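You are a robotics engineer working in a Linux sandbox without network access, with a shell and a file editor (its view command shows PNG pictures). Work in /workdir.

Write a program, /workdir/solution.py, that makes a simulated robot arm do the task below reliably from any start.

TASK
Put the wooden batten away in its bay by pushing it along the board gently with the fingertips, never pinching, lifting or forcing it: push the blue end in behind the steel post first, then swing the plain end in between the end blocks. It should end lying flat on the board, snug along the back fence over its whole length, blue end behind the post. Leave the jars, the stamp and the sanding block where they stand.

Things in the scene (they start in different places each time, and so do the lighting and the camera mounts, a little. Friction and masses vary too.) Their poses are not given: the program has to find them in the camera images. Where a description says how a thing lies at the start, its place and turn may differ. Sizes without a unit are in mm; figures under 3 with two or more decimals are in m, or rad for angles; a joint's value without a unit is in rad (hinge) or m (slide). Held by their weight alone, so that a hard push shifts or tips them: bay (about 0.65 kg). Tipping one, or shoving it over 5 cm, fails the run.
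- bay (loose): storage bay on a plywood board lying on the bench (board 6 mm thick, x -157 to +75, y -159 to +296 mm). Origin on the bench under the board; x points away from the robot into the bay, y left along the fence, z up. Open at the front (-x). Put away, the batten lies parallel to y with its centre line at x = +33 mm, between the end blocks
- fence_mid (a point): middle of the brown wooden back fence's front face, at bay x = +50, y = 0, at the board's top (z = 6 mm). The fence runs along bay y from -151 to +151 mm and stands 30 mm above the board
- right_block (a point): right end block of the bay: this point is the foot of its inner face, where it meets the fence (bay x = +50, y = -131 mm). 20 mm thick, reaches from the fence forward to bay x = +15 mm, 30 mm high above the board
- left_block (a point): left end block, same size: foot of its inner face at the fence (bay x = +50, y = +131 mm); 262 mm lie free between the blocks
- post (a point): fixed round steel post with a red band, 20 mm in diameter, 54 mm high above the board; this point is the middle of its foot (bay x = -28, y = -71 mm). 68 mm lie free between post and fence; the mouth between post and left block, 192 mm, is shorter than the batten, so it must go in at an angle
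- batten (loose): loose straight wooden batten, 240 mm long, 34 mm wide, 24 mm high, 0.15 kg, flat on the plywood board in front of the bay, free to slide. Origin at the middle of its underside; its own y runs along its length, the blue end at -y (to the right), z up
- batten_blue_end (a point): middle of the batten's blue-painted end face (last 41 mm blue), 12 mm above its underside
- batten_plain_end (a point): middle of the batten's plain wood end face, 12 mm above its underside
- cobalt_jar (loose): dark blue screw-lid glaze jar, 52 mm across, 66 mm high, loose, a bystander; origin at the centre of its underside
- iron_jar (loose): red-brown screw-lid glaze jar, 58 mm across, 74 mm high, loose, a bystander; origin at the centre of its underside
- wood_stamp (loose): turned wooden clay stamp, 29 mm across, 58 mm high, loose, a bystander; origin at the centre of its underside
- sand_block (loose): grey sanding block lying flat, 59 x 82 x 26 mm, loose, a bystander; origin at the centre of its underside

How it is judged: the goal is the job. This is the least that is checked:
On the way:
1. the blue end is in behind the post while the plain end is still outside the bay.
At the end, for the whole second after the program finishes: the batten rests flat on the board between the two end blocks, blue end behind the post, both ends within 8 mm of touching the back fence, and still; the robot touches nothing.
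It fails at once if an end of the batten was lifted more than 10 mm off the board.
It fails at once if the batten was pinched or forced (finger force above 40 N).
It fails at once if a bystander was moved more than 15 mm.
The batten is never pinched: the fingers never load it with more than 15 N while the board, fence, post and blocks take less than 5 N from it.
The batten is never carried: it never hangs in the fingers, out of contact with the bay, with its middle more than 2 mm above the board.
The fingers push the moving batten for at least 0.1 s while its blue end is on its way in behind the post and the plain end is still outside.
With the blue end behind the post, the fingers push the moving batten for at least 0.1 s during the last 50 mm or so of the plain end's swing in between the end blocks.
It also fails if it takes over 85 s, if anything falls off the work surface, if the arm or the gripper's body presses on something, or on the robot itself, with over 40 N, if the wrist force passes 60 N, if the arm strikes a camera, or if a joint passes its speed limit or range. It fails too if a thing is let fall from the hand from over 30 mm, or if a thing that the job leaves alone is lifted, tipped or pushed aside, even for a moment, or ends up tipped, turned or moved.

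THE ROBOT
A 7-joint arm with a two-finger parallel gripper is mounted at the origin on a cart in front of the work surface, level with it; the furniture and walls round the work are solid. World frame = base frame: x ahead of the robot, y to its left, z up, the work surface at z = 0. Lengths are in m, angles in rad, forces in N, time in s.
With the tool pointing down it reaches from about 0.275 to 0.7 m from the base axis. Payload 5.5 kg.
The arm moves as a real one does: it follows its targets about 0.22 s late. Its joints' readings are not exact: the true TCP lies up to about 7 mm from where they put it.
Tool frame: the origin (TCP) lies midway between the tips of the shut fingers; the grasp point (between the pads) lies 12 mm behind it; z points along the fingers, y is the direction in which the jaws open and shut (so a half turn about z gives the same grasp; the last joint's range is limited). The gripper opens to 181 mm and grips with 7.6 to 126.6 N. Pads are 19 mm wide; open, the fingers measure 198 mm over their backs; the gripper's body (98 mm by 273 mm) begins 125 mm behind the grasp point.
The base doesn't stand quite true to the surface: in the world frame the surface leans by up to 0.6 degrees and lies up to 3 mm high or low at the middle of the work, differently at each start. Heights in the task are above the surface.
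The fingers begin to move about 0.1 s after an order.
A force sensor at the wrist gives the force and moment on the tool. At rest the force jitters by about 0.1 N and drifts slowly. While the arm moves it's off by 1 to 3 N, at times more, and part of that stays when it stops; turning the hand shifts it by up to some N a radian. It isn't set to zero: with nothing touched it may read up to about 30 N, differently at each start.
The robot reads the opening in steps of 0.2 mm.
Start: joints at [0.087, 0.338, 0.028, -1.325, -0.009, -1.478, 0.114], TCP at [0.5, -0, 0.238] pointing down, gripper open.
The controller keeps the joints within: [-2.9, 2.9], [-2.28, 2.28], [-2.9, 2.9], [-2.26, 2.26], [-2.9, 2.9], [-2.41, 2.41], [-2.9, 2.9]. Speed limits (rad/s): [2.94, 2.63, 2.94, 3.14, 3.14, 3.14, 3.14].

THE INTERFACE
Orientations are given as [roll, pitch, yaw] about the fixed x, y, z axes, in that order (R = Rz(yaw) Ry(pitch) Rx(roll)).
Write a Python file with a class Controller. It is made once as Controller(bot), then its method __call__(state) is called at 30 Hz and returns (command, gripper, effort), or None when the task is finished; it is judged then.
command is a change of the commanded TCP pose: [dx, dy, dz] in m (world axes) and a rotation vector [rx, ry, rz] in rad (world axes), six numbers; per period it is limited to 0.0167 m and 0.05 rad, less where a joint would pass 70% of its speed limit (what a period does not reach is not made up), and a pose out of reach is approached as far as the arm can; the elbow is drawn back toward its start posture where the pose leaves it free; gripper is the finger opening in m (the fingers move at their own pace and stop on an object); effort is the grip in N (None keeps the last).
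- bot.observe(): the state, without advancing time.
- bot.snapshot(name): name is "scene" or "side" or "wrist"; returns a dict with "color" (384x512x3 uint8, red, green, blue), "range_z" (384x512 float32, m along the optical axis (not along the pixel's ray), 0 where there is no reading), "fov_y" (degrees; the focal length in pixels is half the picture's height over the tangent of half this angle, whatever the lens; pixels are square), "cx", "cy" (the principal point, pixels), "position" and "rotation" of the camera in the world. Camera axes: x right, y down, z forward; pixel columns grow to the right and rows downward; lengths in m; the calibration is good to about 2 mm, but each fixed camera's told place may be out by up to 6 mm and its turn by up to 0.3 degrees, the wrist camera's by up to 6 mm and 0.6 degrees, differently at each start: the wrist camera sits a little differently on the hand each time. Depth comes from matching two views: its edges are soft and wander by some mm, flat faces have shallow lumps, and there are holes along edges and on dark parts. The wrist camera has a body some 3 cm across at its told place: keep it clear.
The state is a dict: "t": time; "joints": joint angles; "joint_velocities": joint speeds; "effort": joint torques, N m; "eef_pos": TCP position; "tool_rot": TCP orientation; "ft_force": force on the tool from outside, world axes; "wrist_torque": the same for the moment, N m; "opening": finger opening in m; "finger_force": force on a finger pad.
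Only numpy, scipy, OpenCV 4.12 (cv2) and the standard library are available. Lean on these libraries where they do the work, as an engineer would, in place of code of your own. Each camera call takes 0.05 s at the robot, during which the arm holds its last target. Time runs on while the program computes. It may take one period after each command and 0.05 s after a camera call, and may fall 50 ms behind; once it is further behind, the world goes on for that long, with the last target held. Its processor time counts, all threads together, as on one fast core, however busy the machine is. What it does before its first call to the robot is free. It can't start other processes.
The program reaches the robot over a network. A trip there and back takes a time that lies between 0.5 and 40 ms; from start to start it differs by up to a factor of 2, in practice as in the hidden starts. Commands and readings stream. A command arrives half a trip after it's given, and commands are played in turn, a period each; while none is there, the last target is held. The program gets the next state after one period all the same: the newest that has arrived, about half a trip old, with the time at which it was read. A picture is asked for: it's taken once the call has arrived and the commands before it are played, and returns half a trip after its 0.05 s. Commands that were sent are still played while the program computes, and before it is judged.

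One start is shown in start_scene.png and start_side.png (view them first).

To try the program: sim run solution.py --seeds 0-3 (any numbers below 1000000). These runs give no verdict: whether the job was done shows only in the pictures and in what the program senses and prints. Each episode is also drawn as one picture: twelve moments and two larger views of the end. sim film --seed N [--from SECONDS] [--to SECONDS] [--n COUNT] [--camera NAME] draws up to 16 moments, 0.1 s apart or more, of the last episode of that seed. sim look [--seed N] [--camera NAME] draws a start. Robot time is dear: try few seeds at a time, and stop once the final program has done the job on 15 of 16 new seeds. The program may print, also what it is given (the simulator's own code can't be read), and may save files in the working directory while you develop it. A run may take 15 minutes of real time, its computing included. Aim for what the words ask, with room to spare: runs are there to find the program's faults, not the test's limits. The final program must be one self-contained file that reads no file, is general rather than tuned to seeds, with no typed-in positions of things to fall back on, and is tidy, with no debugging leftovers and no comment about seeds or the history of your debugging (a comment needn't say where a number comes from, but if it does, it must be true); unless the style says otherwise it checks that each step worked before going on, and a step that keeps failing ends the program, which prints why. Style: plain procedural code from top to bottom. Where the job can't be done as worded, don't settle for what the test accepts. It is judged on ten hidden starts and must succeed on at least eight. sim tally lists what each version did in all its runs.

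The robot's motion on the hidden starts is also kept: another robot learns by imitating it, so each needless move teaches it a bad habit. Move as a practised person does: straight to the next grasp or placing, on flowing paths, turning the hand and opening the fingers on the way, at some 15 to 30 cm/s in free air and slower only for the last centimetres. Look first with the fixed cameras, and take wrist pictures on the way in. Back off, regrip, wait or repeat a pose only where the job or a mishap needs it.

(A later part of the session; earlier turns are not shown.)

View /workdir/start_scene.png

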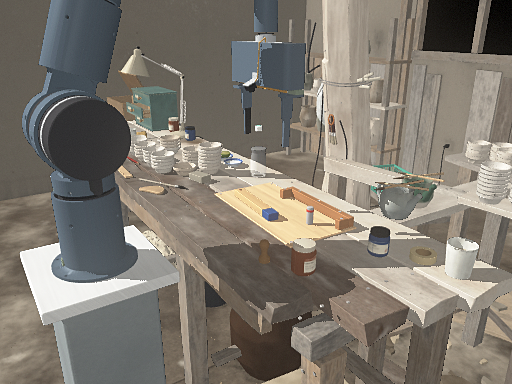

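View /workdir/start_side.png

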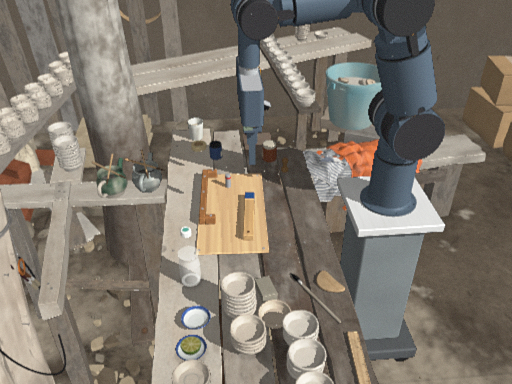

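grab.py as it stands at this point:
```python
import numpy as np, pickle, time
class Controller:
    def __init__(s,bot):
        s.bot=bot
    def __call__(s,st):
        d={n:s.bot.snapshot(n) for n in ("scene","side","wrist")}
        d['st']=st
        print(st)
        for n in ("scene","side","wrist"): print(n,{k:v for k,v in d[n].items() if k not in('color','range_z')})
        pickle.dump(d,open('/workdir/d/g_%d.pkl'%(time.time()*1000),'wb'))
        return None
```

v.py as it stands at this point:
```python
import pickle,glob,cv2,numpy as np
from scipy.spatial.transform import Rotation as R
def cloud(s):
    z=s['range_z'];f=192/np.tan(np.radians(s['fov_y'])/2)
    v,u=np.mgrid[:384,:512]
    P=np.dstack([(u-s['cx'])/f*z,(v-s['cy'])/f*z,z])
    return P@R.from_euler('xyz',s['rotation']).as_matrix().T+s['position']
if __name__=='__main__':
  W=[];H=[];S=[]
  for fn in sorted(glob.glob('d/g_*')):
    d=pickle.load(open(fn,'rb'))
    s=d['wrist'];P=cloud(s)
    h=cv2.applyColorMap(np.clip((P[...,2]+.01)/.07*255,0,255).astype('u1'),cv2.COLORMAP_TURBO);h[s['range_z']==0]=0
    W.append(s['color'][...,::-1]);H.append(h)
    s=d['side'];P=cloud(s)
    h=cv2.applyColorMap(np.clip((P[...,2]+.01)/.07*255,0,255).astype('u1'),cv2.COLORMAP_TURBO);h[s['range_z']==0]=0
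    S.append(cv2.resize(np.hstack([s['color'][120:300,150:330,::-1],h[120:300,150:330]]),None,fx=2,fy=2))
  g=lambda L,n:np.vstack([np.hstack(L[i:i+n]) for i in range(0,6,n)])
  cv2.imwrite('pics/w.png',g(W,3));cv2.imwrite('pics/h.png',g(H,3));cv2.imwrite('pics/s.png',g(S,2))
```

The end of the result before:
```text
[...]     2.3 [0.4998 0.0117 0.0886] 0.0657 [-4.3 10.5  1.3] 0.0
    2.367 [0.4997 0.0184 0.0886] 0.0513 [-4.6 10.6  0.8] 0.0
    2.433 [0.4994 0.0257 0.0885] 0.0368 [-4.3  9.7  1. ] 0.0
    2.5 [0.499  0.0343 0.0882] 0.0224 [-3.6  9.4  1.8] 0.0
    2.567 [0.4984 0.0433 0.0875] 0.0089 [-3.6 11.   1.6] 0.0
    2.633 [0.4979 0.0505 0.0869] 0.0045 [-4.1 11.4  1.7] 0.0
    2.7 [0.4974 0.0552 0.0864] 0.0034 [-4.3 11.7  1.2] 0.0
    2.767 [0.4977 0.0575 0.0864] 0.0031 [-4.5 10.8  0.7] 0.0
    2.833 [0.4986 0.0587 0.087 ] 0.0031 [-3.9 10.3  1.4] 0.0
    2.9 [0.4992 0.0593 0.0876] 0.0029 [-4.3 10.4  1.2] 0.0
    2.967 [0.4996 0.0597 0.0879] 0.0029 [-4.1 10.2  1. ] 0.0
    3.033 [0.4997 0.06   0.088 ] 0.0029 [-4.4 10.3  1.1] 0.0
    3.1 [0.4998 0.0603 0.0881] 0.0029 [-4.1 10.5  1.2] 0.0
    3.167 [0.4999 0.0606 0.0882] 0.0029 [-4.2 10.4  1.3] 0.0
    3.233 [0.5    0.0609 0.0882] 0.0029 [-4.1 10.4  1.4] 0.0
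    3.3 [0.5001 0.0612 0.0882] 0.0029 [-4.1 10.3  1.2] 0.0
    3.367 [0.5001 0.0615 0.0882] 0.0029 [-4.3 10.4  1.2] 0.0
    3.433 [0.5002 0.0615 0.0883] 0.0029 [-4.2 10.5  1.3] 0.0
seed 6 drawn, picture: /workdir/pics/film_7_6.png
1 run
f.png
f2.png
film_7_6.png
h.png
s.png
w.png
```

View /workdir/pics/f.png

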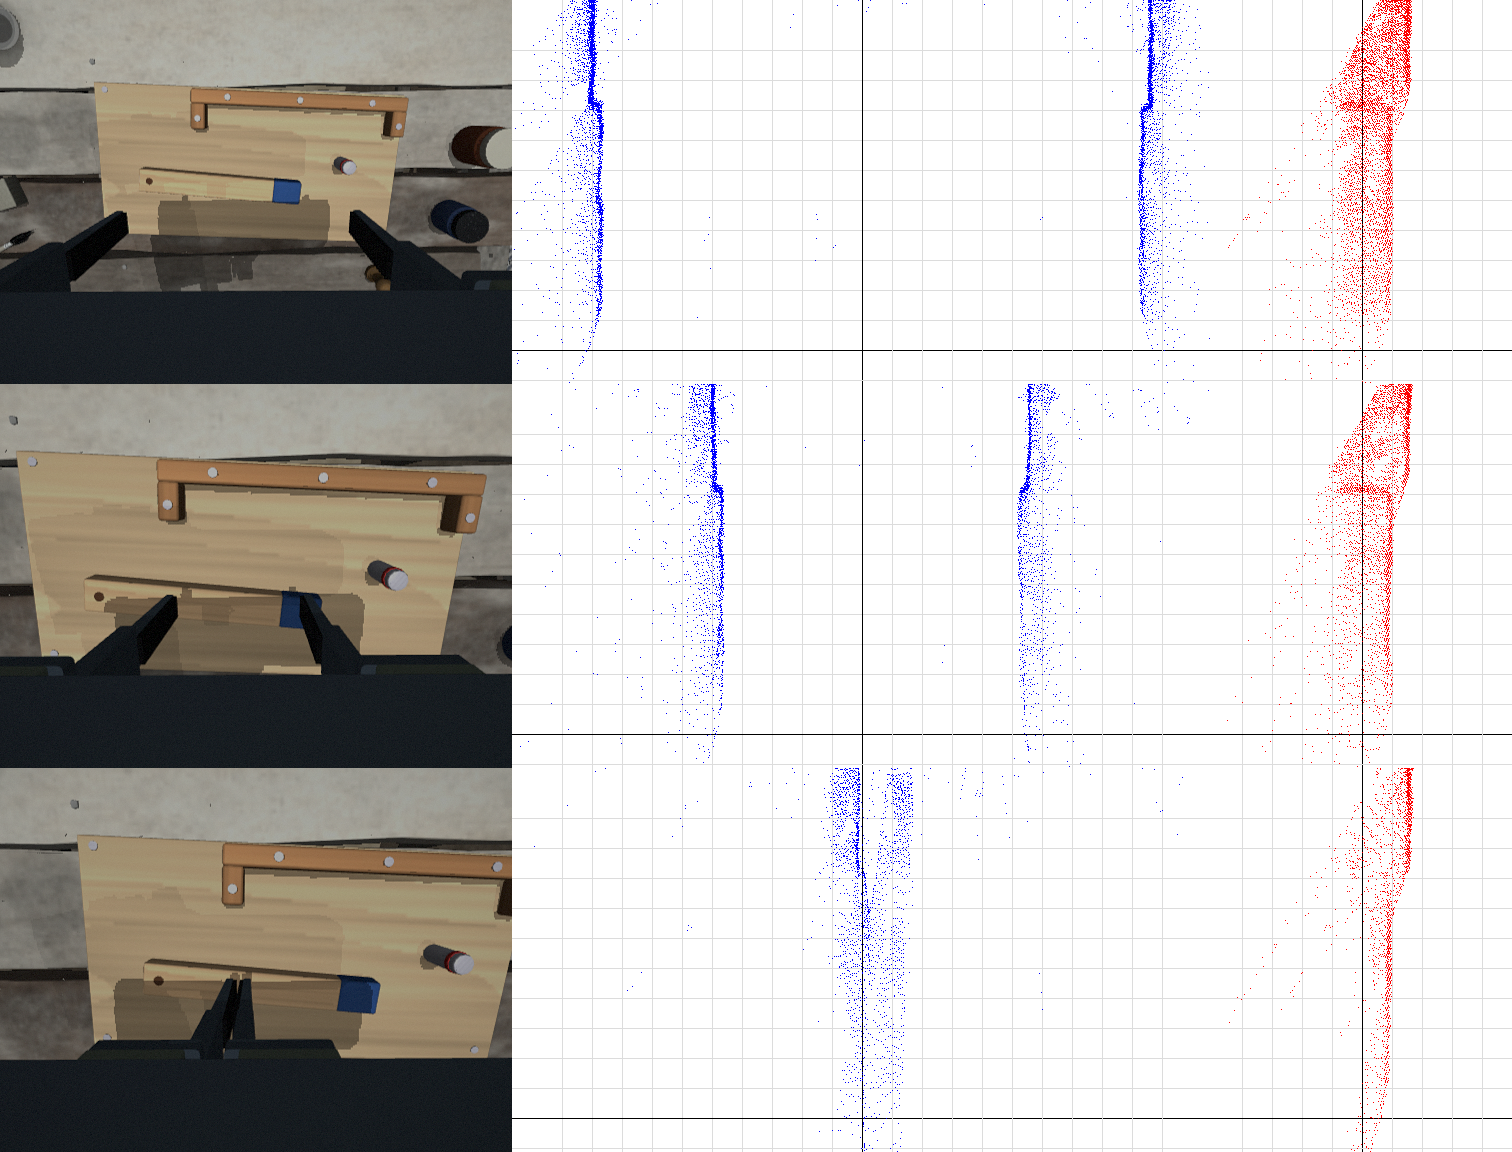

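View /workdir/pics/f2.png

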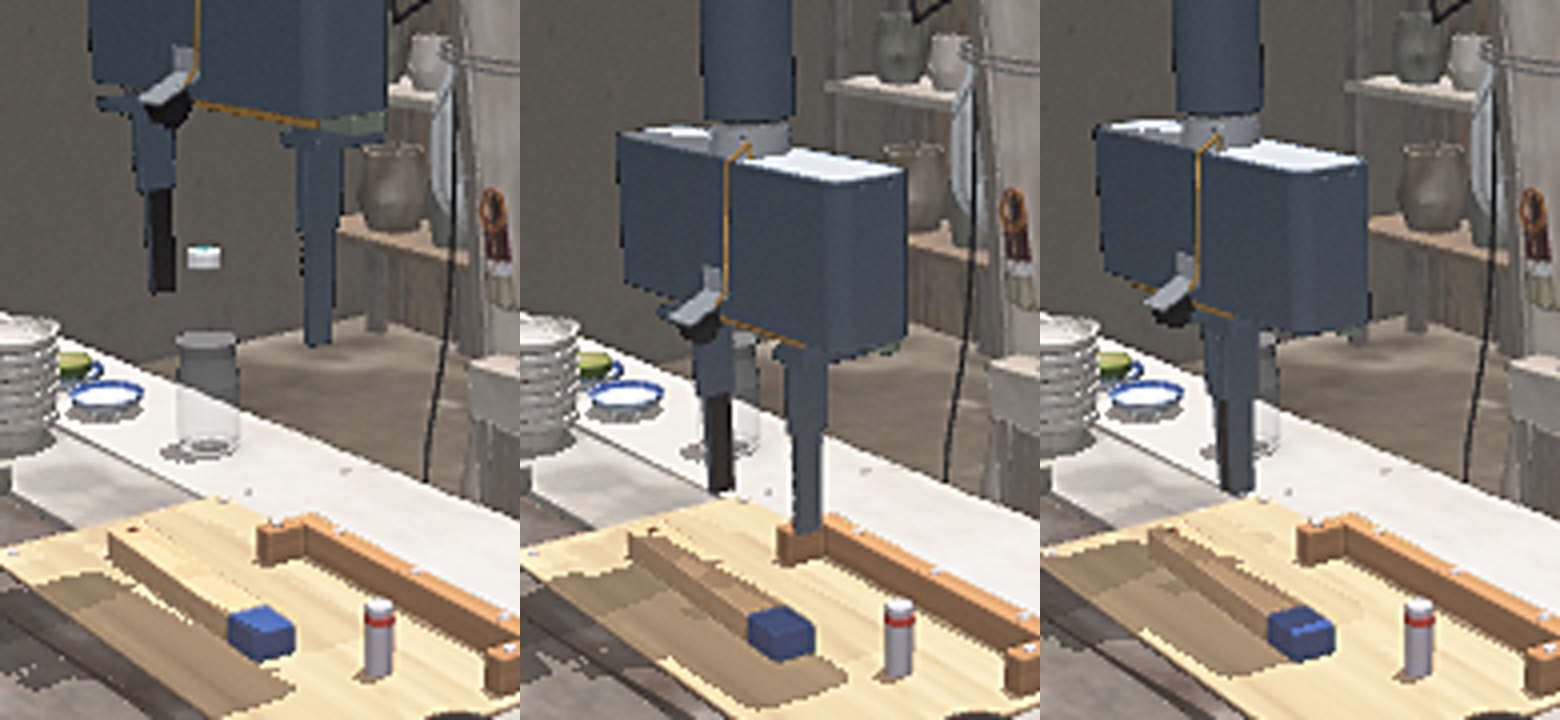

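```bash
cd /workdir; cat > v3.py <<'E'
from v import *
D=[pickle.load(open(f,'rb')) for f in sorted(glob.glob('d/g_*'))]+pickle.load(open('d/f.pkl','rb'))
rows=[]
for d in D:
    s=d['wrist'];P=cloud(s);st=d['st'];o=st['opening']*500
    T=(P-st['eef_pos'])@R.from_euler('xyz',st['tool_rot']).as_matrix()
    T=T[(s['range_z']>0)&(T[...,2]<0.0)]*1000
    out=[];ims=[]
    for sg in(-1,1):
        F=T[(abs(sg*T[:,1]-o-4)<16)&(T[:,2]>-70)&(T[:,2]<-15)&(abs(T[:,0])<25)]
        xf=np.percentile(F[:,0],90)
        yi=np.median(F[(F[:,0]<xf-4)&(F[:,0]>xf-14),1])
        fr=F[(sg*(F[:,1]-yi)>2)&(sg*(F[:,1]-yi)<6)&(F[:,0]>xf-4)]
        G=T[(abs(T[:,1]-yi-sg*1.5)<0.7)&(abs(T[:,2]+82)<12)&(T[:,0]<xf-3)&(T[:,0]>xf-15)]
        out+=[xf,np.median(fr[:,0]),yi-sg*o,np.median(G[:,2]),len(G)]
        im=np.full((240,240,3),255,'u1')
        for x,y,z in F: cv2.circle(im,(int(120+6*(y-sg*o)),int(120-6*x)),0,(0,0,0))
        ims.append(im)
    rows.append(np.vstack(ims))
    B=T[(T[:,2]<-140)&(abs(T[:,1])<120)&(T[:,0]>35)]
    A=np.c_[np.ones(len(B)),B[:,1],B[:,2]+160];c=np.linalg.lstsq(A,B[:,0],rcond=None)[0]
    print(np.round(out,1),'body',c[0].round(1),np.degrees(c[1:]).round(2),np.percentile(B[:,2],[1,99]).round(),' fyaw',np.degrees((out[6]-out[1])/(2*o+8)).round(2))
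cv2.imwrite('pics/f.png',np.hstack(rows[:7]))
im=np.zeros((600,700),'f4')
for n in('side','scene'):
    P=cloud(D[3][n])[D[3][n]['range_z']>0];P=P[(P[:,2]<.235)&(P[:,0]>.25)&(P[:,0]<.85)&(abs(P[:,1]-.1)<.69)]
    np.maximum.at(im,(((.85-P[:,0])*500).astype(int),((.8-P[:,1])*500).astype(int)),P[:,2])
im=cv2.applyColorMap((cv2.dilate(im[:300],np.ones((2,2)))/.25*255).astype('u1'),cv2.COLORMAP_TURBO)
im[::50]=128;im[:,::50]=128
cv2.imwrite('pics/c.png',cv2.resize(im,None,fx=2,fy=2))
E
python3 v3.py
```

View /workdir/pics/f.png

View /workdir/pics/c.png

```text
Traceback (most recent call last):
  File "/workdir/v3.py", line 22, in <module>
    print(np.round(out,1),'body',c[0].round(1),np.degrees(c[1:]).round(2),np.percentile(B[:,2],[1,99]).round(),' fyaw',np.degrees((out[6]-out[1])/(2*o+8)).round(2))
                                                                          ~~~~~~~~~~~~~^^^^^^^^^^^^^^^
IndexError: index -1 is out of bounds for axis 0 with size 0
```

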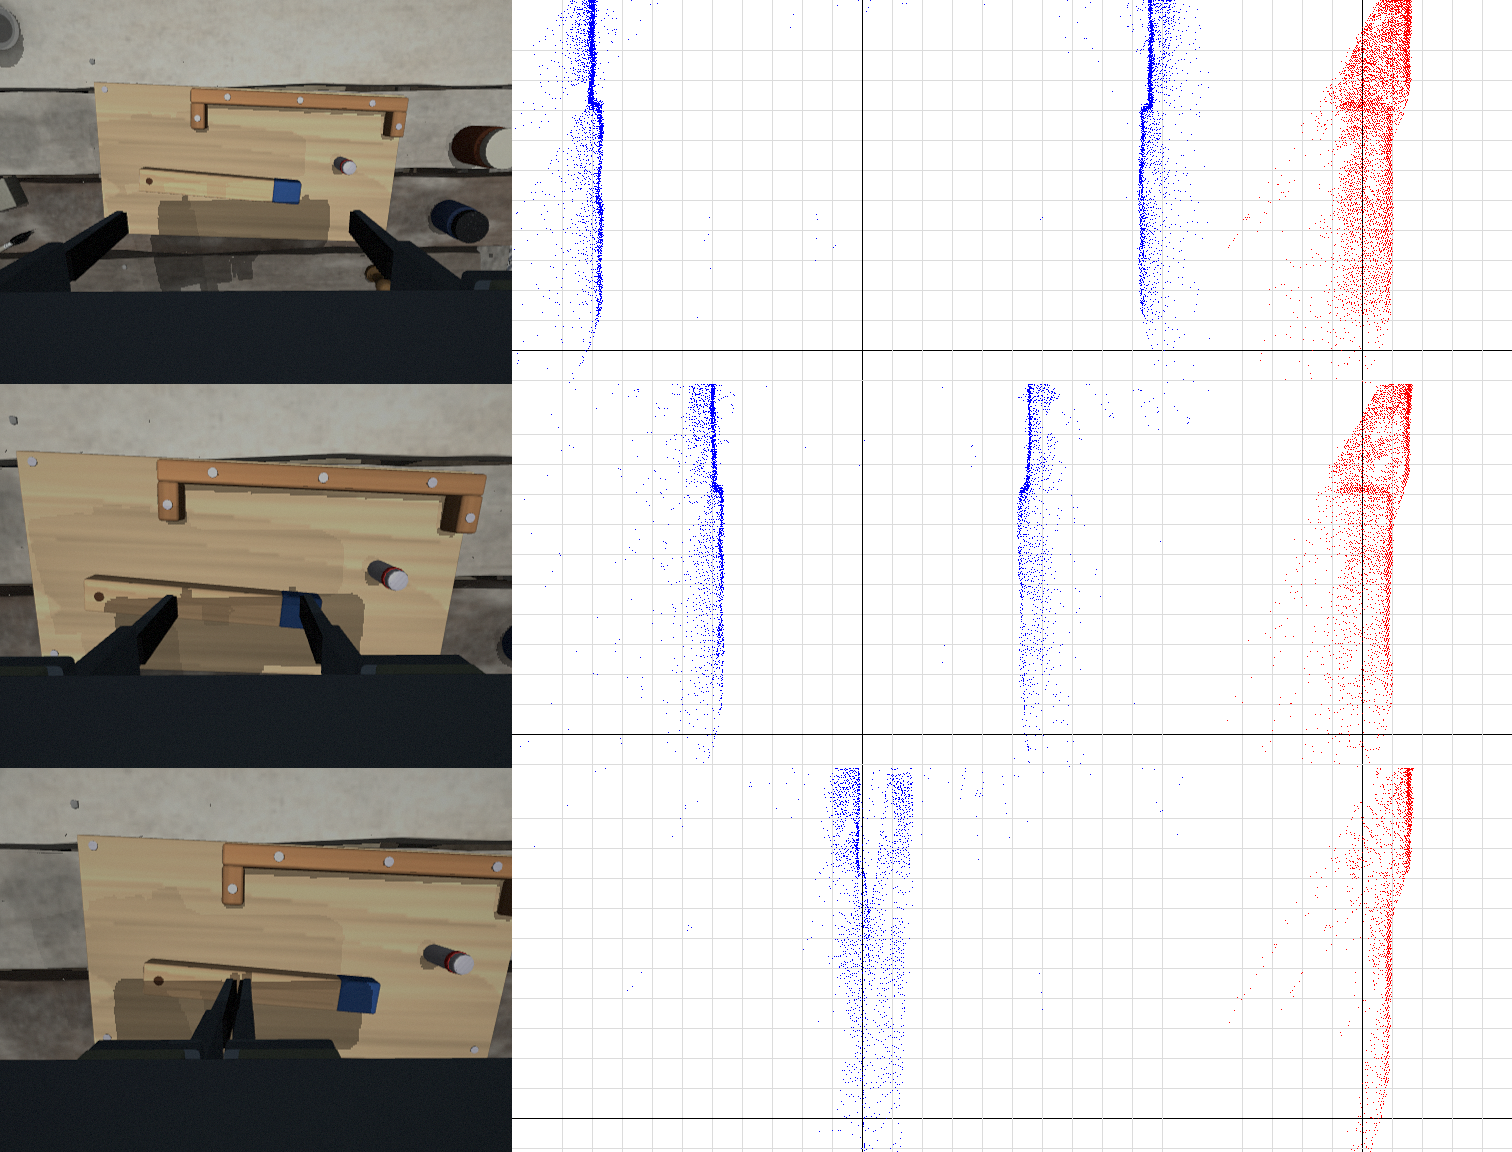

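```text
The path /workdir/pics/c.png does not exist. Please provide a valid path.
```

```bash
cd /workdir; sed -i 's/B=T\[(T\[:,2\]<-140)&(abs(T\[:,1\])<120)&(T\[:,0\]>35)\]/B=((P-st["eef_pos"])@R.from_euler("xyz",st["tool_rot"]).as_matrix())[310:][s["range_z"][310:]>0]*1000/' v3.py; python3 v3.py
```

View /workdir/pics/f.png

View /workdir/pics/c.png

```text
[  9.2   9.    0.9 -80.4 124.    9.6   9.5   1.9 -80.8 111. ] body 32.5 [ 0.07 -0.59] [-193. -169.]  fyaw 0.14
[  5.7   5.6   2.9 -80.1  67.    6.8   6.5   2.6 -77.2  71. ] body 29.3 [ 0.2  -0.51] [-189. -164.]  fyaw 0.28
[  6.7   6.7  -2.8 -79.  121.    7.7   7.5  -3.  -80.6  95. ] body 30.2 [ 0.22 -0.51] [-190. -166.]  fyaw 0.23
[  5.4   5.4   1.9 -74.1  72.    5.1   5.    2.9 -82.9 162. ] body 27.9 [-0.23 -0.29] [-188. -162.]  fyaw -0.1
[ 14.5  14.4   3.  -75.3  68.   14.   13.7   2.3 -74.8  61. ] body 36.8 [-0.23 -0.44] [-197. -175.]  fyaw -0.21
[ 10.4  10.3   2.1 -73.3  85.   11.9  11.7   0.8 -72.6  49. ] body 34.0 [ 0.33 -0.43] [-194. -171.]  fyaw 0.41
[  8.8   8.6   3.  -83.  105.    9.6   9.6   2.9 -80.7  56. ] body 32.3 [ 0.17 -0.53] [-192. -168.]  fyaw 0.29
[  9.3   9.    3.  -84.7 108.    9.3   8.8   2.8 -82.3  72. ] body 32.3 [ 0.19 -0.4 ] [-193. -169.]  fyaw -0.11
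[  9.3   8.7   4.  -80.3  29.    9.5   8.7   1.2 -75.   12. ] body 32.3 [ 0.19 -0.44] [-192. -168.]  fyaw -0.15
```

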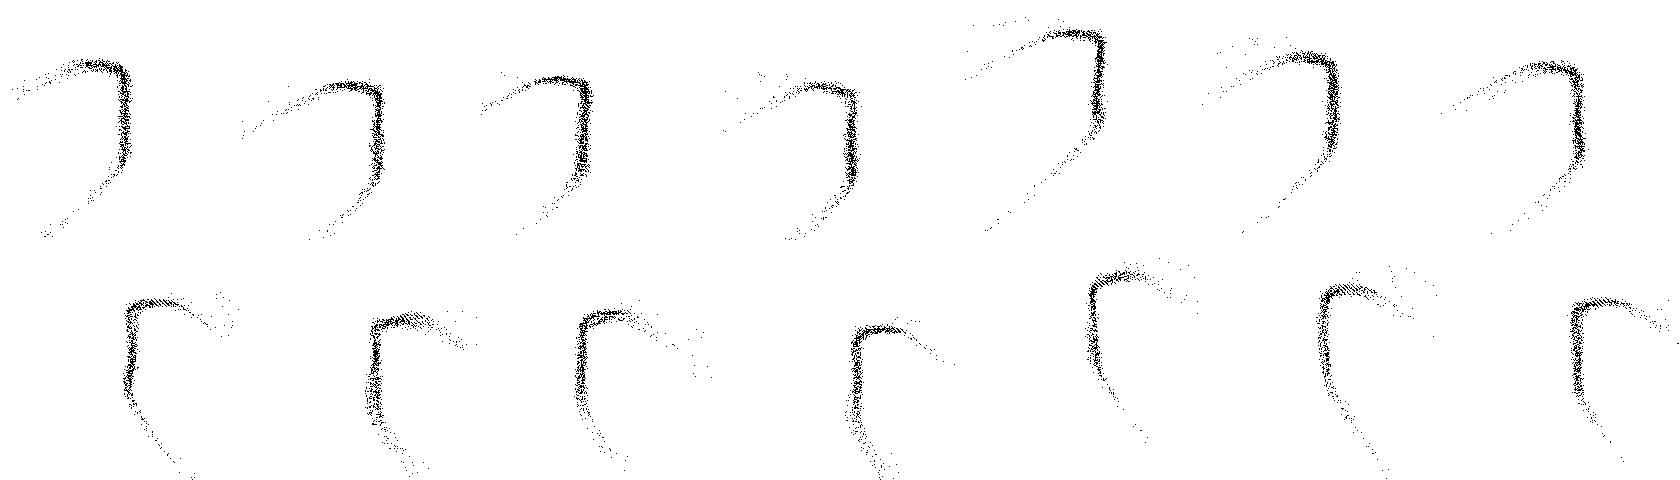

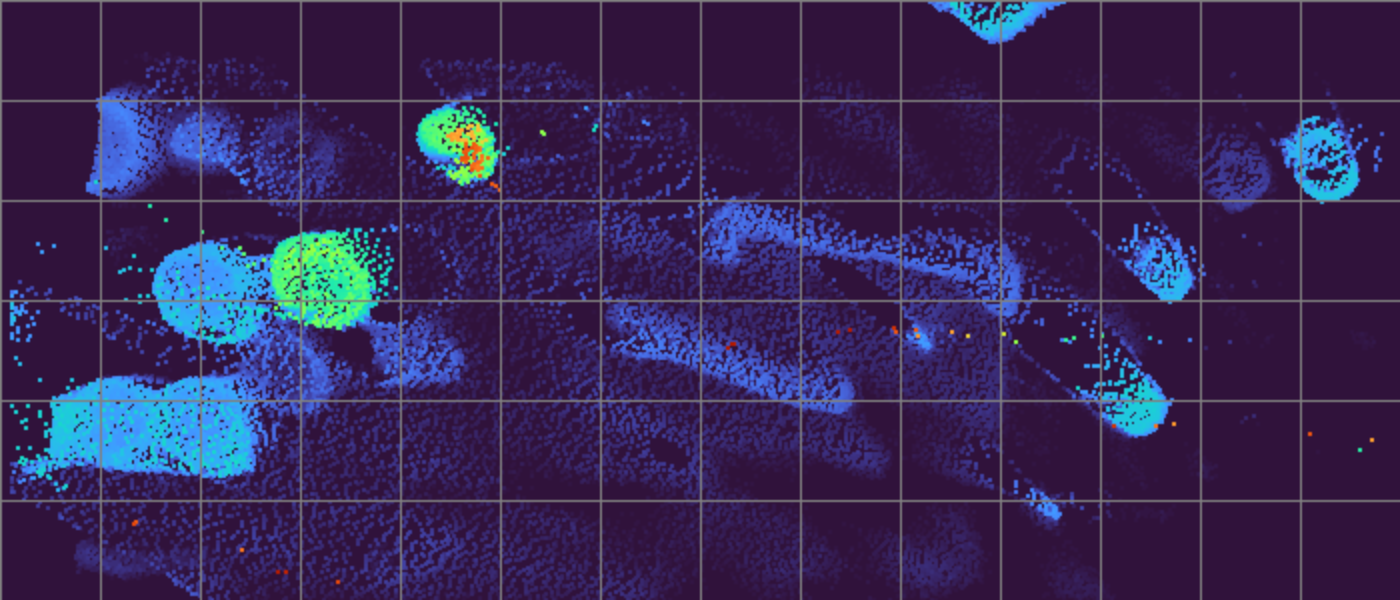

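```bash
cd /workdir; cat > solution.py <<'E'
"""Put the batten away in its bay with three fingertip pushes.

1. Aim:   two spread fingertips on its near side turn it to point behind the post.
2. Slide: the shut fingers on its plain end slide the blue end in behind the post.
3. Swing: two spread fingertips swing the plain end in until it touches the fence.

Lengths are in m. A flat pose is (x, y, yaw); a hand pose is (x, y, z, yaw, opening).
"""
from types import SimpleNamespace

import cv2
import numpy as np
from scipy.ndimage import uniform_filter1d
from scipy.optimize import least_squares
from scipy.spatial.transform import Rotation

cv2.setNumThreads(1)

# Things, as (outline counter-clockwise in their own frame, height above the board).
HALF_LENGTH, HALF_WIDTH = 0.120, 0.017
FENCE_X, BLOCK_Y = 0.050, 0.131
POST_XY, POST_RADIUS = np.array([-0.028, -0.071]), 0.010
BOARD_LOW, BOARD_HIGH = np.array([-0.157, -0.159]), np.array([0.075, 0.296])
BATTEN = [(np.array([(1, -1), (1, 1), (-1, 1), (-1, -1)]) * (HALF_WIDTH, HALF_LENGTH), 0.024)]
BAY = [(np.array([(70, -151), (70, 151), (15, 151), (15, 131),
                  (50, 131), (50, -131), (15, -131), (15, -151)]) / 1000, 0.030),
       (POST_XY + POST_RADIUS * np.array([(np.cos(a), np.sin(a))
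                                          for a in np.arange(12) * np.pi / 6]), 0.054)]

# The hand, in the tool frame.
FINGER_HALF_WIDTH, FINGER_THICKNESS = 0.0095, 0.0085
BODY_EDGE_Z = -0.160                # lower edge of the housing's face under the camera
SPREAD, SHUT, GRIP = 0.090, 0.003, 10.0

# The pushes. Hand places are given in the batten's frame.
SIDE_X = -(HALF_WIDTH + FINGER_HALF_WIDTH)              # fingers touch the near side
END_Y = HALF_LENGTH + FINGER_THICKNESS + SHUT / 2       # finger's back touches the plain end
AIM_Y, SWING_Y = -0.010, 0.030      # the fingers bracket the middle and miss the post
PUSH_HEIGHT, GLIDE_HEIGHT = 0.011, 0.017
ENTRY_ANGLE = np.radians(20)
BLUE_GOAL = np.array([0.030, -0.120])                   # blue end after the slide, bay frame
SNUG_GAP = 0.003
TRIES = 3

# Motion.
PERIOD = 1 / 30
FAST, ROUND, PUSH, NEAR, CREEP = 0.25, 0.15, 0.09, 0.06, 0.012    # m/s
TURN_RATE, OPENING_RATE = 0.8, 0.2
BLEND_STEPS, LAG_STEPS = 7, 8
TOUCH_FORCE, JAM_FORCE = 2.0, 15.0


class Failed(Exception):
    """A step did not work; the message says why."""


# ---------------------------------------------------------------- geometry

def turn(yaw):
    return np.array([[np.cos(yaw), -np.sin(yaw)], [np.sin(yaw), np.cos(yaw)]])


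def out_of(frame, points):
    """Points given in a flat pose's own frame, in its parent frame."""
    return np.asarray(points) @ turn(frame[2]).T + frame[:2]


def into(frame, points):
    return (np.asarray(points) - frame[:2]) @ turn(frame[2])


def compose(frame, pose):
    return np.append(out_of(frame, pose[:2]), frame[2] + pose[2])


def relative(frame, pose):
    return np.append(into(frame, pose[:2]), pose[2] - frame[2])


def ends(batten):
    """Middles of the blue end and the plain end."""
    return out_of(batten, [(0, -HALF_LENGTH), (0, HALF_LENGTH)])


def batten_with_end_at(xy, yaw, end_y):
    return compose(np.append(xy, yaw), np.array([0, -end_y, 0]))


def rigid(position, angles):
    matrix = np.eye(4)
    matrix[:3, :3] = Rotation.from_euler("xyz", angles).as_matrix()
    matrix[:3, 3] = position
    return matrix


def apply(matrix, points):
    return points @ matrix[:3, :3].T + matrix[:3, 3]


def board_z(plane, xy):
    return np.asarray(xy) @ plane[:2] + plane[2]


# ---------------------------------------------------------------- cameras

def focal(shot):
    return shot["range_z"].shape[0] / 2 / np.tan(np.radians(shot["fov_y"]) / 2)


def camera_points(shot):
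    """Every pixel's point in the camera frame; NaN where there is no reading."""
    depth = cv2.medianBlur(shot["range_z"], 3)
    depth[depth == 0] = np.nan
    rows, cols = np.indices(depth.shape, dtype=np.float32, sparse=True)
    scale = depth / np.float32(focal(shot))
    return np.dstack([(cols - np.float32(shot["cx"])) * scale,
                      (rows - np.float32(shot["cy"])) * scale, depth])


def project(shot, camera, points):
    local = apply(np.linalg.inv(camera), points)
    pixels = local[..., :2] / local[..., 2:] * focal(shot) + (shot["cx"], shot["cy"])
    return pixels.astype(np.float32)


def find_blue_end(bot):
    """Rough place of the blue end: the blue patch most surrounded by wood in a fixed camera."""
    found = []
    for name in ("side", "scene"):
        shot = bot.snapshot(name)
        camera = rigid(shot["position"], shot["rotation"])
        hsv = cv2.cvtColor(shot["color"], cv2.COLOR_RGB2HSV)
        blue = cv2.inRange(hsv, (100, 110, 35), (125, 255, 255))
        wood = cv2.inRange(hsv, (8, 45, 45), (40, 255, 255)) > 0
        count, labels, stats, centres = cv2.connectedComponentsWithStats(blue)
        for i in range(1, count):
            ray = camera[:3, :3] @ np.append(centres[i] - (shot["cx"], shot["cy"]), focal(shot))
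            xy = camera[:2, 3] + ray[:2] * (0.025 - camera[2, 3]) / ray[2]
            if not (25 < stats[i, cv2.CC_STAT_AREA] < 600 and 0.25 < np.hypot(*xy) < 0.75):
                continue
            patch = (labels == i).astype(np.uint8)
            ring = cv2.dilate(patch, np.ones((11, 11))) > cv2.dilate(patch, np.ones((5, 5)))
            found.append((wood[ring].mean(), xy))
    if not found:
        raise Failed("the fixed cameras do not see the batten's blue end")
    return max(found, key=lambda item: item[0])[1]


def calibrate_wrist(shot, state):
    """The wrist camera's told and true mounts, the latter from its view of the open hand."""
    hand = rigid(state["eef_pos"], state["tool_rot"])
    told = np.linalg.inv(hand) @ rigid(shot["position"], shot["rotation"])
    x, y, z = apply(told, camera_points(shot)).reshape(-1, 3).T

    housing = (z < BODY_EDGE_Z - 0.008) & (np.abs(y) < 0.06)
    skew, face_x = np.polyfit(y[housing], x[housing], 1)
    face = (np.abs(x - face_x - skew * y) < 0.001) & (np.abs(y) < 0.04) & (z < BODY_EDGE_Z + 0.015)
    edge_z = np.percentile(z[face], 99.5)

    fronts, pads = [], []
    for side in (-1, 1):
        finger = ((np.abs(side * y - state["opening"] / 2) < 0.02) & (np.abs(x) < 0.025)
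                  & (z > -0.07) & (z < -0.015))
        if finger.sum() < 100:
            raise Failed("the wrist camera does not see the fingers")
        fronts.append(np.percentile(x[finger], 90))
        pads.append(np.median(y[finger & (np.abs(x - fronts[-1] + 0.009) < 0.005)]))
    seen = rigid((np.mean(fronts) - FINGER_HALF_WIDTH, np.mean(pads), edge_z - BODY_EDGE_Z),
                 (0, 0, -skew))
    return told, np.linalg.inv(seen) @ told


def make_view(shot, mounts, opening):
    """A wrist picture as world points, with the pixels that the fingers cover marked."""
    told, true = mounts
    hand = rigid(shot["position"], shot["rotation"]) @ np.linalg.inv(told)
    camera = hand @ true
    covered = np.zeros(shot["range_z"].shape, np.uint8)
    for side in (-1, 1):
        box = np.array([(x, side * (opening / 2 + y), z) for x in (-0.012, 0.012)
                        for y in (-0.003, 0.013) for z in (-0.1, 0.001)])
        hull = cv2.convexHull(project(shot, camera, apply(hand, box)))
        cv2.fillConvexPoly(covered, hull.round().astype(np.int32), 1)
    points = apply(camera.astype(np.float32), camera_points(shot))
    return SimpleNamespace(shot=shot, camera=camera, points=points, covered=covered > 0)


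def level_view(view, frame, low, high):
    """Fit the ground plane within a rectangle of a flat frame, and measure heights from it."""
    points = view.points[::4, ::4][~view.covered[::4, ::4]].astype(float)
    local = into(frame, points[:, :2])
    points = points[np.all((local > low) & (local < high), axis=1) & (np.abs(points[:, 2]) < 0.05)]
    if len(points) < 200:
        raise Failed("the wrist camera does not see the board")
    plane = np.array([0, 0, np.median(points[:, 2])])
    for band in (0.012, 0.008, 0.004, 0.002):
        flat = points[np.abs(points[:, 2] - board_z(plane, points[:, :2])) < band]
        plane = np.linalg.lstsq(np.c_[flat[:, :2], np.ones(len(flat))], flat[:, 2], rcond=None)[0]
    view.plane = plane
    view.height = view.points @ np.float32([-plane[0], -plane[1], 1]) - np.float32(plane[2])
    view.height[view.covered] = 1.0


def heights_seen(view, xy, level):
    """Height of what the camera sees when it looks toward points `level` above the board."""
    pixels = project(view.shot, view.camera, np.dstack([xy, board_z(view.plane, xy) + level]))
    return cv2.remap(view.height, pixels, None, cv2.INTER_LINEAR, borderValue=1.0)


def search(view, thing, frame, low, high, yaws, taken=()):
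    """Coarse pose of a thing: the best match of its outline in a height map over a rectangle."""
    outline, top = thing[0]
    cell = 0.004
    grid = np.dstack(np.meshgrid(*(np.arange(a, b, cell) for a, b in zip(low, high))))
    height = heights_seen(view, out_of(frame, grid), top)
    evidence = (np.abs(height - top) < 0.009).astype(np.float32) - (height < top / 2)
    for shape, _ in taken:
        cv2.fillPoly(evidence, [((shape - low) / cell).round().astype(np.int32)], -1)
    reach = int(np.linalg.norm(outline, axis=1).max() / cell) + 1
    best = (-np.inf,)
    for yaw in yaws:
        stencil = np.zeros((2 * reach + 1,) * 2, np.float32)
        corners = (outline @ turn(yaw).T / cell + reach) * 16
        cv2.fillPoly(stencil, [corners.round().astype(np.int32)], 1, shift=4)
        score = cv2.filter2D(evidence, -1, stencil / stencil.sum(), borderType=cv2.BORDER_CONSTANT)
        _, peak, _, (col, row) = cv2.minMaxLoc(score)
        best = max(best, (peak, *grid[row, col], yaw))
    return compose(frame, np.array(best[1:])), best[0]


def outline_samples(thing):
    """Points every few mm along a thing's outline, their outward normals and their heights."""
    samples = []
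    for outline, top in thing:
        for a, b in zip(outline, np.roll(outline, -1, axis=0)):
            length = np.linalg.norm(b - a)
            normal = np.array([b[1] - a[1], a[0] - b[0]]) / length
            for share in np.linspace(0, 1, max(3, round(length / 0.004)))[1:-1]:
                samples.append((*(a + share * (b - a)), *normal, top))
    samples = np.array(samples)
    return samples[:, :2], samples[:, 2:4], samples[:, 4:]


def refine(view, thing, guess):
    """Fit a thing's outline to the steps in height across it; also count the steps found."""
    local, local_normals, top = outline_samples(thing)
    across = np.linspace(-0.008, 0.008, 33)
    stiffness = np.array([0.2, 0.2, 0.03])      # holds what the picture leaves open at the guess
    pose = guess
    for _ in range(3):
        points, normals = out_of(pose, local), local_normals @ turn(pose[2]).T
        # A wall facing the camera is probed halfway up, one facing away at its top edge.
        facing = np.sum(normals * (view.camera[:2, 3] - points), axis=1, keepdims=True) > 0
        profile = heights_seen(view, points[:, None] + across[:, None] * normals[:, None],
                               np.where(facing, top / 2, top)) / top
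        holes = np.isnan(profile)
        good = ((profile[:, 0] > 0.7) & (profile[:, -1] < 0.3) & (holes.mean(axis=1) < 0.2)
                & ~np.any(profile > 1.2, axis=1))
        inside = np.where(holes, 0.5, profile > 0.5).sum(axis=1)
        edges = points + normals * ((inside - len(across) / 2) * (across[1] - across[0]))[:, None]

        def misfit(trial):
            gaps = np.sum((out_of(trial, local[good]) - edges[good]) * normals[good], axis=1)
            return np.append(gaps, stiffness * (trial - guess)) * 1000

        pose = least_squares(misfit, pose, loss="soft_l1", ftol=1e-4).x
    return pose, good.sum()


def survey(view, bay):
    """Board plane, bay and batten from one wrist view, given about where the bay is."""
    level_view(view, bay, BOARD_LOW + 0.01, BOARD_HIGH - 0.01)
    bay, _ = refine(view, BAY, bay)
    batten, match = search(view, BATTEN, bay, BOARD_LOW - 0.02, BOARD_HIGH + 0.02,
                           np.radians(np.arange(-30, 41, 2.5)), taken=BAY)
    batten, steps = refine(view, BATTEN, batten)
    if match < 0.3 or steps < 20:
        raise Failed("the wrist camera does not find the batten on the board")
    return SimpleNamespace(plane=view.plane, bay=bay, batten=relative(bay, batten))


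def first_survey(view, blue_end):
    """Find the bay near the blue end, then survey it."""
    around = np.append(blue_end, 0)
    level_view(view, around, -0.25, 0.25)
    bay, match = search(view, BAY, around, np.full(2, -0.3), np.full(2, 0.3),
                        np.radians(np.arange(-45, 46, 2.0)))
    if match < 0.4:
        raise Failed("the wrist camera does not find the bay")
    scene = survey(view, bay)
    if np.linalg.norm(out_of(scene.bay, ends(scene.batten)[0]) - blue_end) > 0.08:
        raise Failed("the batten's blue end is not the one toward the post")
    return scene


def look(arm, scene):
    view = make_view(arm.bot.snapshot("wrist"), arm.mounts, arm.state["opening"])
    return survey(view, scene.bay)


# ---------------------------------------------------------------- motion

def hand_at(scene, batten, x, y, height, opening):
    """Hand pose at (x, y) in the frame of a batten pose (bay frame), square to the batten."""
    *xy, yaw = compose(scene.bay, compose(batten, np.array([x, y, 0])))
    return np.array([*xy, board_z(scene.plane, xy) + height, yaw, opening])


def command(arm, target):
    """Send one period's step to a hand pose, tool pointing down."""
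    attitude = Rotation.from_euler("xyz", (np.pi, 0, target[3]))
    step = np.append(target[:3] - arm.target[:3], (attitude * arm.attitude.inv()).as_rotvec())
    arm.target, arm.attitude = target, attitude
    arm.state = yield step, target[4], GRIP


def timed_path(start, legs):
    """One hand pose per period along legs of (hand pose, speed), with the corners blended."""
    poses, times = [start], [0.0]
    for pose, speed in legs:
        change = np.abs(pose - poses[-1])
        times.append(times[-1] + max(np.linalg.norm(change[:3]) / speed, change[3] / TURN_RATE,
                                     change[4] / OPENING_RATE, 1e-6))
        poses.append(pose)
    half = BLEND_STEPS // 2
    clock = np.arange(1 - half, np.ceil(times[-1] / PERIOD) + half + 1) * PERIOD
    path = np.column_stack([np.interp(clock, times, column) for column in np.transpose(poses)])
    return uniform_filter1d(path, BLEND_STEPS, axis=0, mode="nearest")


def move(arm, legs):
    unloaded = arm.state["ft_force"]
    for target in timed_path(arm.target, legs):
        yield from command(arm, target)
        if np.linalg.norm(arm.state["ft_force"] - unloaded) > JAM_FORCE:
            raise Failed("the hand met something that does not give way")


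def catch_up(arm):
    """Let the lagging arm finish its motion."""
    for _ in range(LAG_STEPS):
        yield from command(arm, arm.target)


def withdraw(arm):
    """Back away from the batten's side and rise clear of the bay."""
    back = np.array([*(turn(arm.target[3]) @ (-0.012, 0)), 0.004, 0, 0])
    yield from move(arm, [(arm.target + back, PUSH),
                          (arm.target + 2.5 * back + (0, 0, 0.07, 0, 0), FAST)])
    yield from catch_up(arm)


# ---------------------------------------------------------------- the pushes

def side_push_legs(scene, goal, along, pivot_y):
    """Legs that push the batten's side, `along` from its middle, until it lies at `goal`."""
    start = scene.batten
    first, last = (np.append(out_of(pose, (0, pivot_y)), pose[2]) for pose in (start, goal))
    legs = [(hand_at(scene, start, SIDE_X, along, PUSH_HEIGHT, SPREAD), NEAR)]
    for between in np.linspace(first, last, 7)[1:]:
        pose = batten_with_end_at(between[:2], between[2], pivot_y)
        legs.append((hand_at(scene, pose, SIDE_X, along, PUSH_HEIGHT, SPREAD), PUSH))
    return legs


def aimed_pose(batten):
    """A pose that points at the blue end's goal, reached with neither end moving backward."""
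    offsets = ends(batten) - BLUE_GOAL
    yaw = min(ENTRY_ANGLE, *np.arctan2(-offsets[:, 0], offsets[:, 1]))
    line = np.append(BLUE_GOAL, yaw)
    plain = out_of(line, (0, into(line, ends(batten)[1])[1]))
    return batten_with_end_at(plain, yaw, HALF_LENGTH)


def slide_length(batten):
    return (ends(batten)[0][1] - BLUE_GOAL[1]) / np.cos(batten[2])


def is_aimed(batten):
    """Slid along its length, it would pass the post and reach the corner behind it."""
    post_clearance = -into(batten, POST_XY)[0] - POST_RADIUS - HALF_WIDTH
    arrival_x = ends(batten)[0][0] + slide_length(batten) * np.sin(batten[2])
    return post_clearance > 0.004 and abs(arrival_x - BLUE_GOAL[0]) < 0.012


def is_behind_post(batten):
    """The blue end is behind the post, far enough in for the plain end to clear its block."""
    blue = ends(batten)[0]
    return blue[0] > POST_XY[0] and blue[1] + 2 * HALF_LENGTH < BLOCK_Y - 0.004


def fence_gaps(batten):
    return FENCE_X - out_of(batten, BATTEN[0][0][:2])[:, 0]


def approach(arm, scene):
    """Come down in front of the batten, and look again from close by."""
    hover = hand_at(scene, scene.batten, SIDE_X - 0.022, AIM_Y, 0.032, SPREAD)
    yield from move(arm, [(hover, FAST)])
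    return look(arm, scene)


def aim(arm, scene):
    legs = [(hand_at(scene, scene.batten, SIDE_X - 0.010, AIM_Y, PUSH_HEIGHT, SPREAD), PUSH)]
    for _ in range(TRIES):
        legs += side_push_legs(scene, aimed_pose(scene.batten), AIM_Y, HALF_LENGTH)
        yield from move(arm, legs)
        yield from catch_up(arm)
        scene, legs = look(arm, scene), []
        if is_aimed(scene.batten):
            return scene
    raise Failed("the batten could not be aimed between the post and the fence")


def slide(arm, scene):
    """Go round to the plain end, push the blue end in, and come back round to the side."""
    along = AIM_Y
    for _ in range(TRIES):
        start = scene.batten
        goal = compose(start, np.array([0, -slide_length(start), 0]))
        lane = SIDE_X - 0.018
        yield from move(arm, [
            (hand_at(scene, start, lane + 0.005, along + 0.008, GLIDE_HEIGHT, SPREAD), ROUND),
            (hand_at(scene, start, lane, END_Y + 0.010, GLIDE_HEIGHT, SHUT), FAST),
            (hand_at(scene, start, lane / 2, END_Y + 0.028, GLIDE_HEIGHT, SHUT), ROUND),
            (hand_at(scene, start, 0, END_Y + 0.022, PUSH_HEIGHT, SHUT), ROUND),
            (hand_at(scene, start, 0, END_Y, PUSH_HEIGHT, SHUT), NEAR),
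            (hand_at(scene, goal, 0, END_Y + 0.012, PUSH_HEIGHT, SHUT), PUSH),
            (hand_at(scene, goal, 0, END_Y, PUSH_HEIGHT, SHUT), NEAR)])
        yield from catch_up(arm)
        along = SWING_Y
        yield from move(arm, [
            (hand_at(scene, goal, -0.005, END_Y + 0.018, GLIDE_HEIGHT, SHUT), ROUND),
            (hand_at(scene, goal, lane, END_Y + 0.016, GLIDE_HEIGHT, SHUT), ROUND),
            (hand_at(scene, goal, lane - 0.004, END_Y - 0.012, GLIDE_HEIGHT, SHUT), FAST),
            (hand_at(scene, goal, lane + 0.004, along, PUSH_HEIGHT, SPREAD), FAST)])
        scene = look(arm, scene)
        if is_behind_post(scene.batten):
            return scene
    raise Failed("the blue end could not be pushed in behind the post")


def seat(arm, scene, home):
    """Creep on until the fence is felt, or until the batten must have reached it."""
    unloaded = arm.state["ft_force"]
    inward = np.append(turn(scene.bay[2])[:, 0], 0)
    limit = hand_at(scene, home, SIDE_X + 0.002, SWING_Y, PUSH_HEIGHT, SPREAD)
    for target in timed_path(arm.target, [(limit, CREEP)]):
        yield from command(arm, target)
        if (unloaded - arm.state["ft_force"]) @ inward > TOUCH_FORCE:
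            break


def swing(arm, scene):
    for _ in range(TRIES):
        blue_y = ends(scene.batten)[0][1]
        home = np.array([FENCE_X - HALF_WIDTH, blue_y + HALF_LENGTH, 0])
        yield from move(arm, side_push_legs(scene, home - (0.003, 0, 0), SWING_Y, -HALF_LENGTH))
        yield from seat(arm, scene, home)
        yield from catch_up(arm)
        scene = look(arm, scene)
        if fence_gaps(scene.batten).max() < SNUG_GAP:
            return scene
    raise Failed("the batten could not be pushed snug against the fence")


def put_batten_away(bot):
    state = yield
    arm = SimpleNamespace(
        bot=bot, state=state, attitude=Rotation.from_euler("xyz", state["tool_rot"]),
        target=np.array([*state["eef_pos"], state["tool_rot"][2], state["opening"]]))
    try:
        blue_end = find_blue_end(bot)
        shot = bot.snapshot("wrist")
        arm.mounts = calibrate_wrist(shot, state)
        scene = first_survey(make_view(shot, arm.mounts, state["opening"]), blue_end)
        scene = yield from approach(arm, scene)
        scene = yield from aim(arm, scene)
        scene = yield from slide(arm, scene)
        scene = yield from swing(arm, scene)
        yield from withdraw(arm)
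    except Failed as reason:
        print("Stopped:", reason)
        return
    print("Batten put away: blue end %.1f mm, plain end %.1f mm from the fence."
          % tuple(1000 * fence_gaps(scene.batten)))


class Controller:
    def __init__(self, bot):
        self.job = put_batten_away(bot)
        next(self.job)

    def __call__(self, state):
        try:
            return self.job.send(state)
        except StopIteration:
            return None
E
cat > grab.py <<'E'
import numpy as np, pickle, time
class Controller:
    def __init__(s,bot):
        s.bot=bot
    def __call__(s,st):
        d={n:s.bot.snapshot(n) for n in ("scene","side","wrist")}
        d['st']=st
        pickle.dump(d,open('/workdir/d/g_%d.pkl'%(time.time()*1e6),'wb'))
        return None
E
sim run grab.py --seeds 7-22 | tail -1
cat > t1.py <<'E'
import pickle,glob,time,numpy as np,cv2
from solution import *
np.set_printoptions(precision=1,suppress=True,linewidth=200)
def draw(view,sc):
    im=cv2.resize(view.shot['color'][...,::-1],None,fx=2,fy=2,interpolation=cv2.INTER_CUBIC)
    for th,p in((BAY,sc.bay),(BATTEN,compose(sc.bay,sc.batten))):
        for o,t in th:
            xy=out_of(p,o);px=project(view.shot,view.camera,np.c_[xy,board_z(sc.plane,xy)+t])
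            cv2.polylines(im,[((px*2+.5)*16).astype('i4')],True,(0,255,0),1,cv2.LINE_AA,4)
    return im[:600]
if __name__=='__main__':
  ims=[];C=[]
  for fn in sorted(glob.glob('d/g_*')):
    d=pickle.load(open(fn,'rb'));bot=SimpleNamespace(snapshot=lambda n:d[n])
    t0=time.process_time();b=find_blue_end(bot);m=calibrate_wrist(d['wrist'],d['st']);v=make_view(d['wrist'],m,d['st']['opening']);sc=first_survey(v,b);t1=time.process_time()
    v=make_view(d['wrist'],m,d['st']['opening']);survey(v,sc.bay);t2=time.process_time()
    c=m[0]@np.linalg.inv(m[1]);C.append(c[:3,3]*1e3);k=[1e3,1e3,57.3];a=aimed_pose(sc.batten)
    print('cal',c[:3,3]*1e3,'bay',sc.bay*k,'ends',ends(sc.batten).ravel()*1e3,'th %.1f aim %.1f'%(sc.batten[2]*57.3,a[2]*57.3),ends(a)[0]*1e3,'blue',(b-out_of(sc.bay,ends(sc.batten)[0]))*1e3,'pl',sc.plane[:2]*57.3,'%.1f'%(board_z(sc.plane,sc.bay[:2])*1e3),'t %.2f %.3f'%(t1-t0,t2-t1))
    ims.append(draw(v,sc))
  print(np.mean(C,0),np.std(C,0))
  cv2.imwrite('pics/w.png',np.vstack([np.hstack(ims[i:i+2]) for i in (0,2)]))
  cv2.imwrite('pics/h.png',cv2.resize(np.vstack([np.hstack(ims[i:i+4]) for i in (6,10,14,18)]),None,fx=.45,fy=.45,interpolation=cv2.INTER_AREA))
E
OPENBLAS_NUM_THREADS=1 python3 t1.py
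```

```text
16 run
cal [-0.1  1.4  2.7] bay [614.5 -93.4   2.3] ends [-109.7  -16.8  -85.   221.9] th -5.9 aim 18.6 [-8.5 -5.6] blue [-1.1  0.5] pl [0.5 0.8] 4.4 t 0.11 0.035
cal [-3.2  2.8  2.8] bay [627.4 -12.9 -10.6] ends [-65.3  -0.8 -81.3 238.6] th 3.8 aim 17.2 [-10.2   9.4] blue [-0.1 16.5] pl [0.  1.1] 12.0 t 0.11 0.037
cal [-2.2 -2.8  3.9] bay [575.8 -83.5  10.7] ends [-92.3 -17.7 -86.1 222.2] th -1.5 aim 18.7 [-9.  -5.1] blue [-5.1  5.1] pl [-0.5  0.4] 8.9 t 0.11 0.038
cal [-4.2  2.4  5.9] bay [551.3 -54.4  -8.9] ends [-97.3  -6.  -64.8 231.8] th -7.8 aim 15.1 [-2.4  0.1] blue [15.5 29.1] pl [0.2 0.5] 6.3 t 0.11 0.036
cal [4.9 2.6 6.8] bay [600.6 -11.4  -4.6] ends [-114.6  -18.7  -81.5  219. ] th -7.9 aim 18.2 [-6.5 -9. ] blue [ 5.9 12.3] pl [0.1 0.8] 8.9 t 0.11 0.035
cal [1.7 1.4 8.3] bay [620.5 -24.1  -2.5] ends [-87.7  -1.1 -88.5 238.9] th 0.2 aim 18.3 [-13.2  11. ] blue [ 4.  13.3] pl [-0.4  0.4] 12.4 t 0.11 0.034
cal [-3.  -2.9  7.5] bay [626.3 -95.8  -7.6] ends [-70.5 -28.4 -95.4 210.3] th 5.9 aim 20.0 [ -8.7 -13.5] blue [17.8 30.3] pl [-0.3  0.8] 9.7 t 0.11 0.036
Traceback (most recent call last):
  File "/workdir/t1.py", line 15, in <module>
    t0=time.process_time();b=find_blue_end(bot);m=calibrate_wrist(d['wrist'],d['st']);v=make_view(d['wrist'],m,d['st']['opening']);sc=first_survey(v,b);t1=time.process_time()
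                             ~~~~~~~~~~~~~^^^^^
  File "/workdir/solution.py", line 145, in find_blue_end
    raise Failed("the fixed cameras do not see the batten's blue end")
solution.Failed: the fixed cameras do not see the batten's blue end
```

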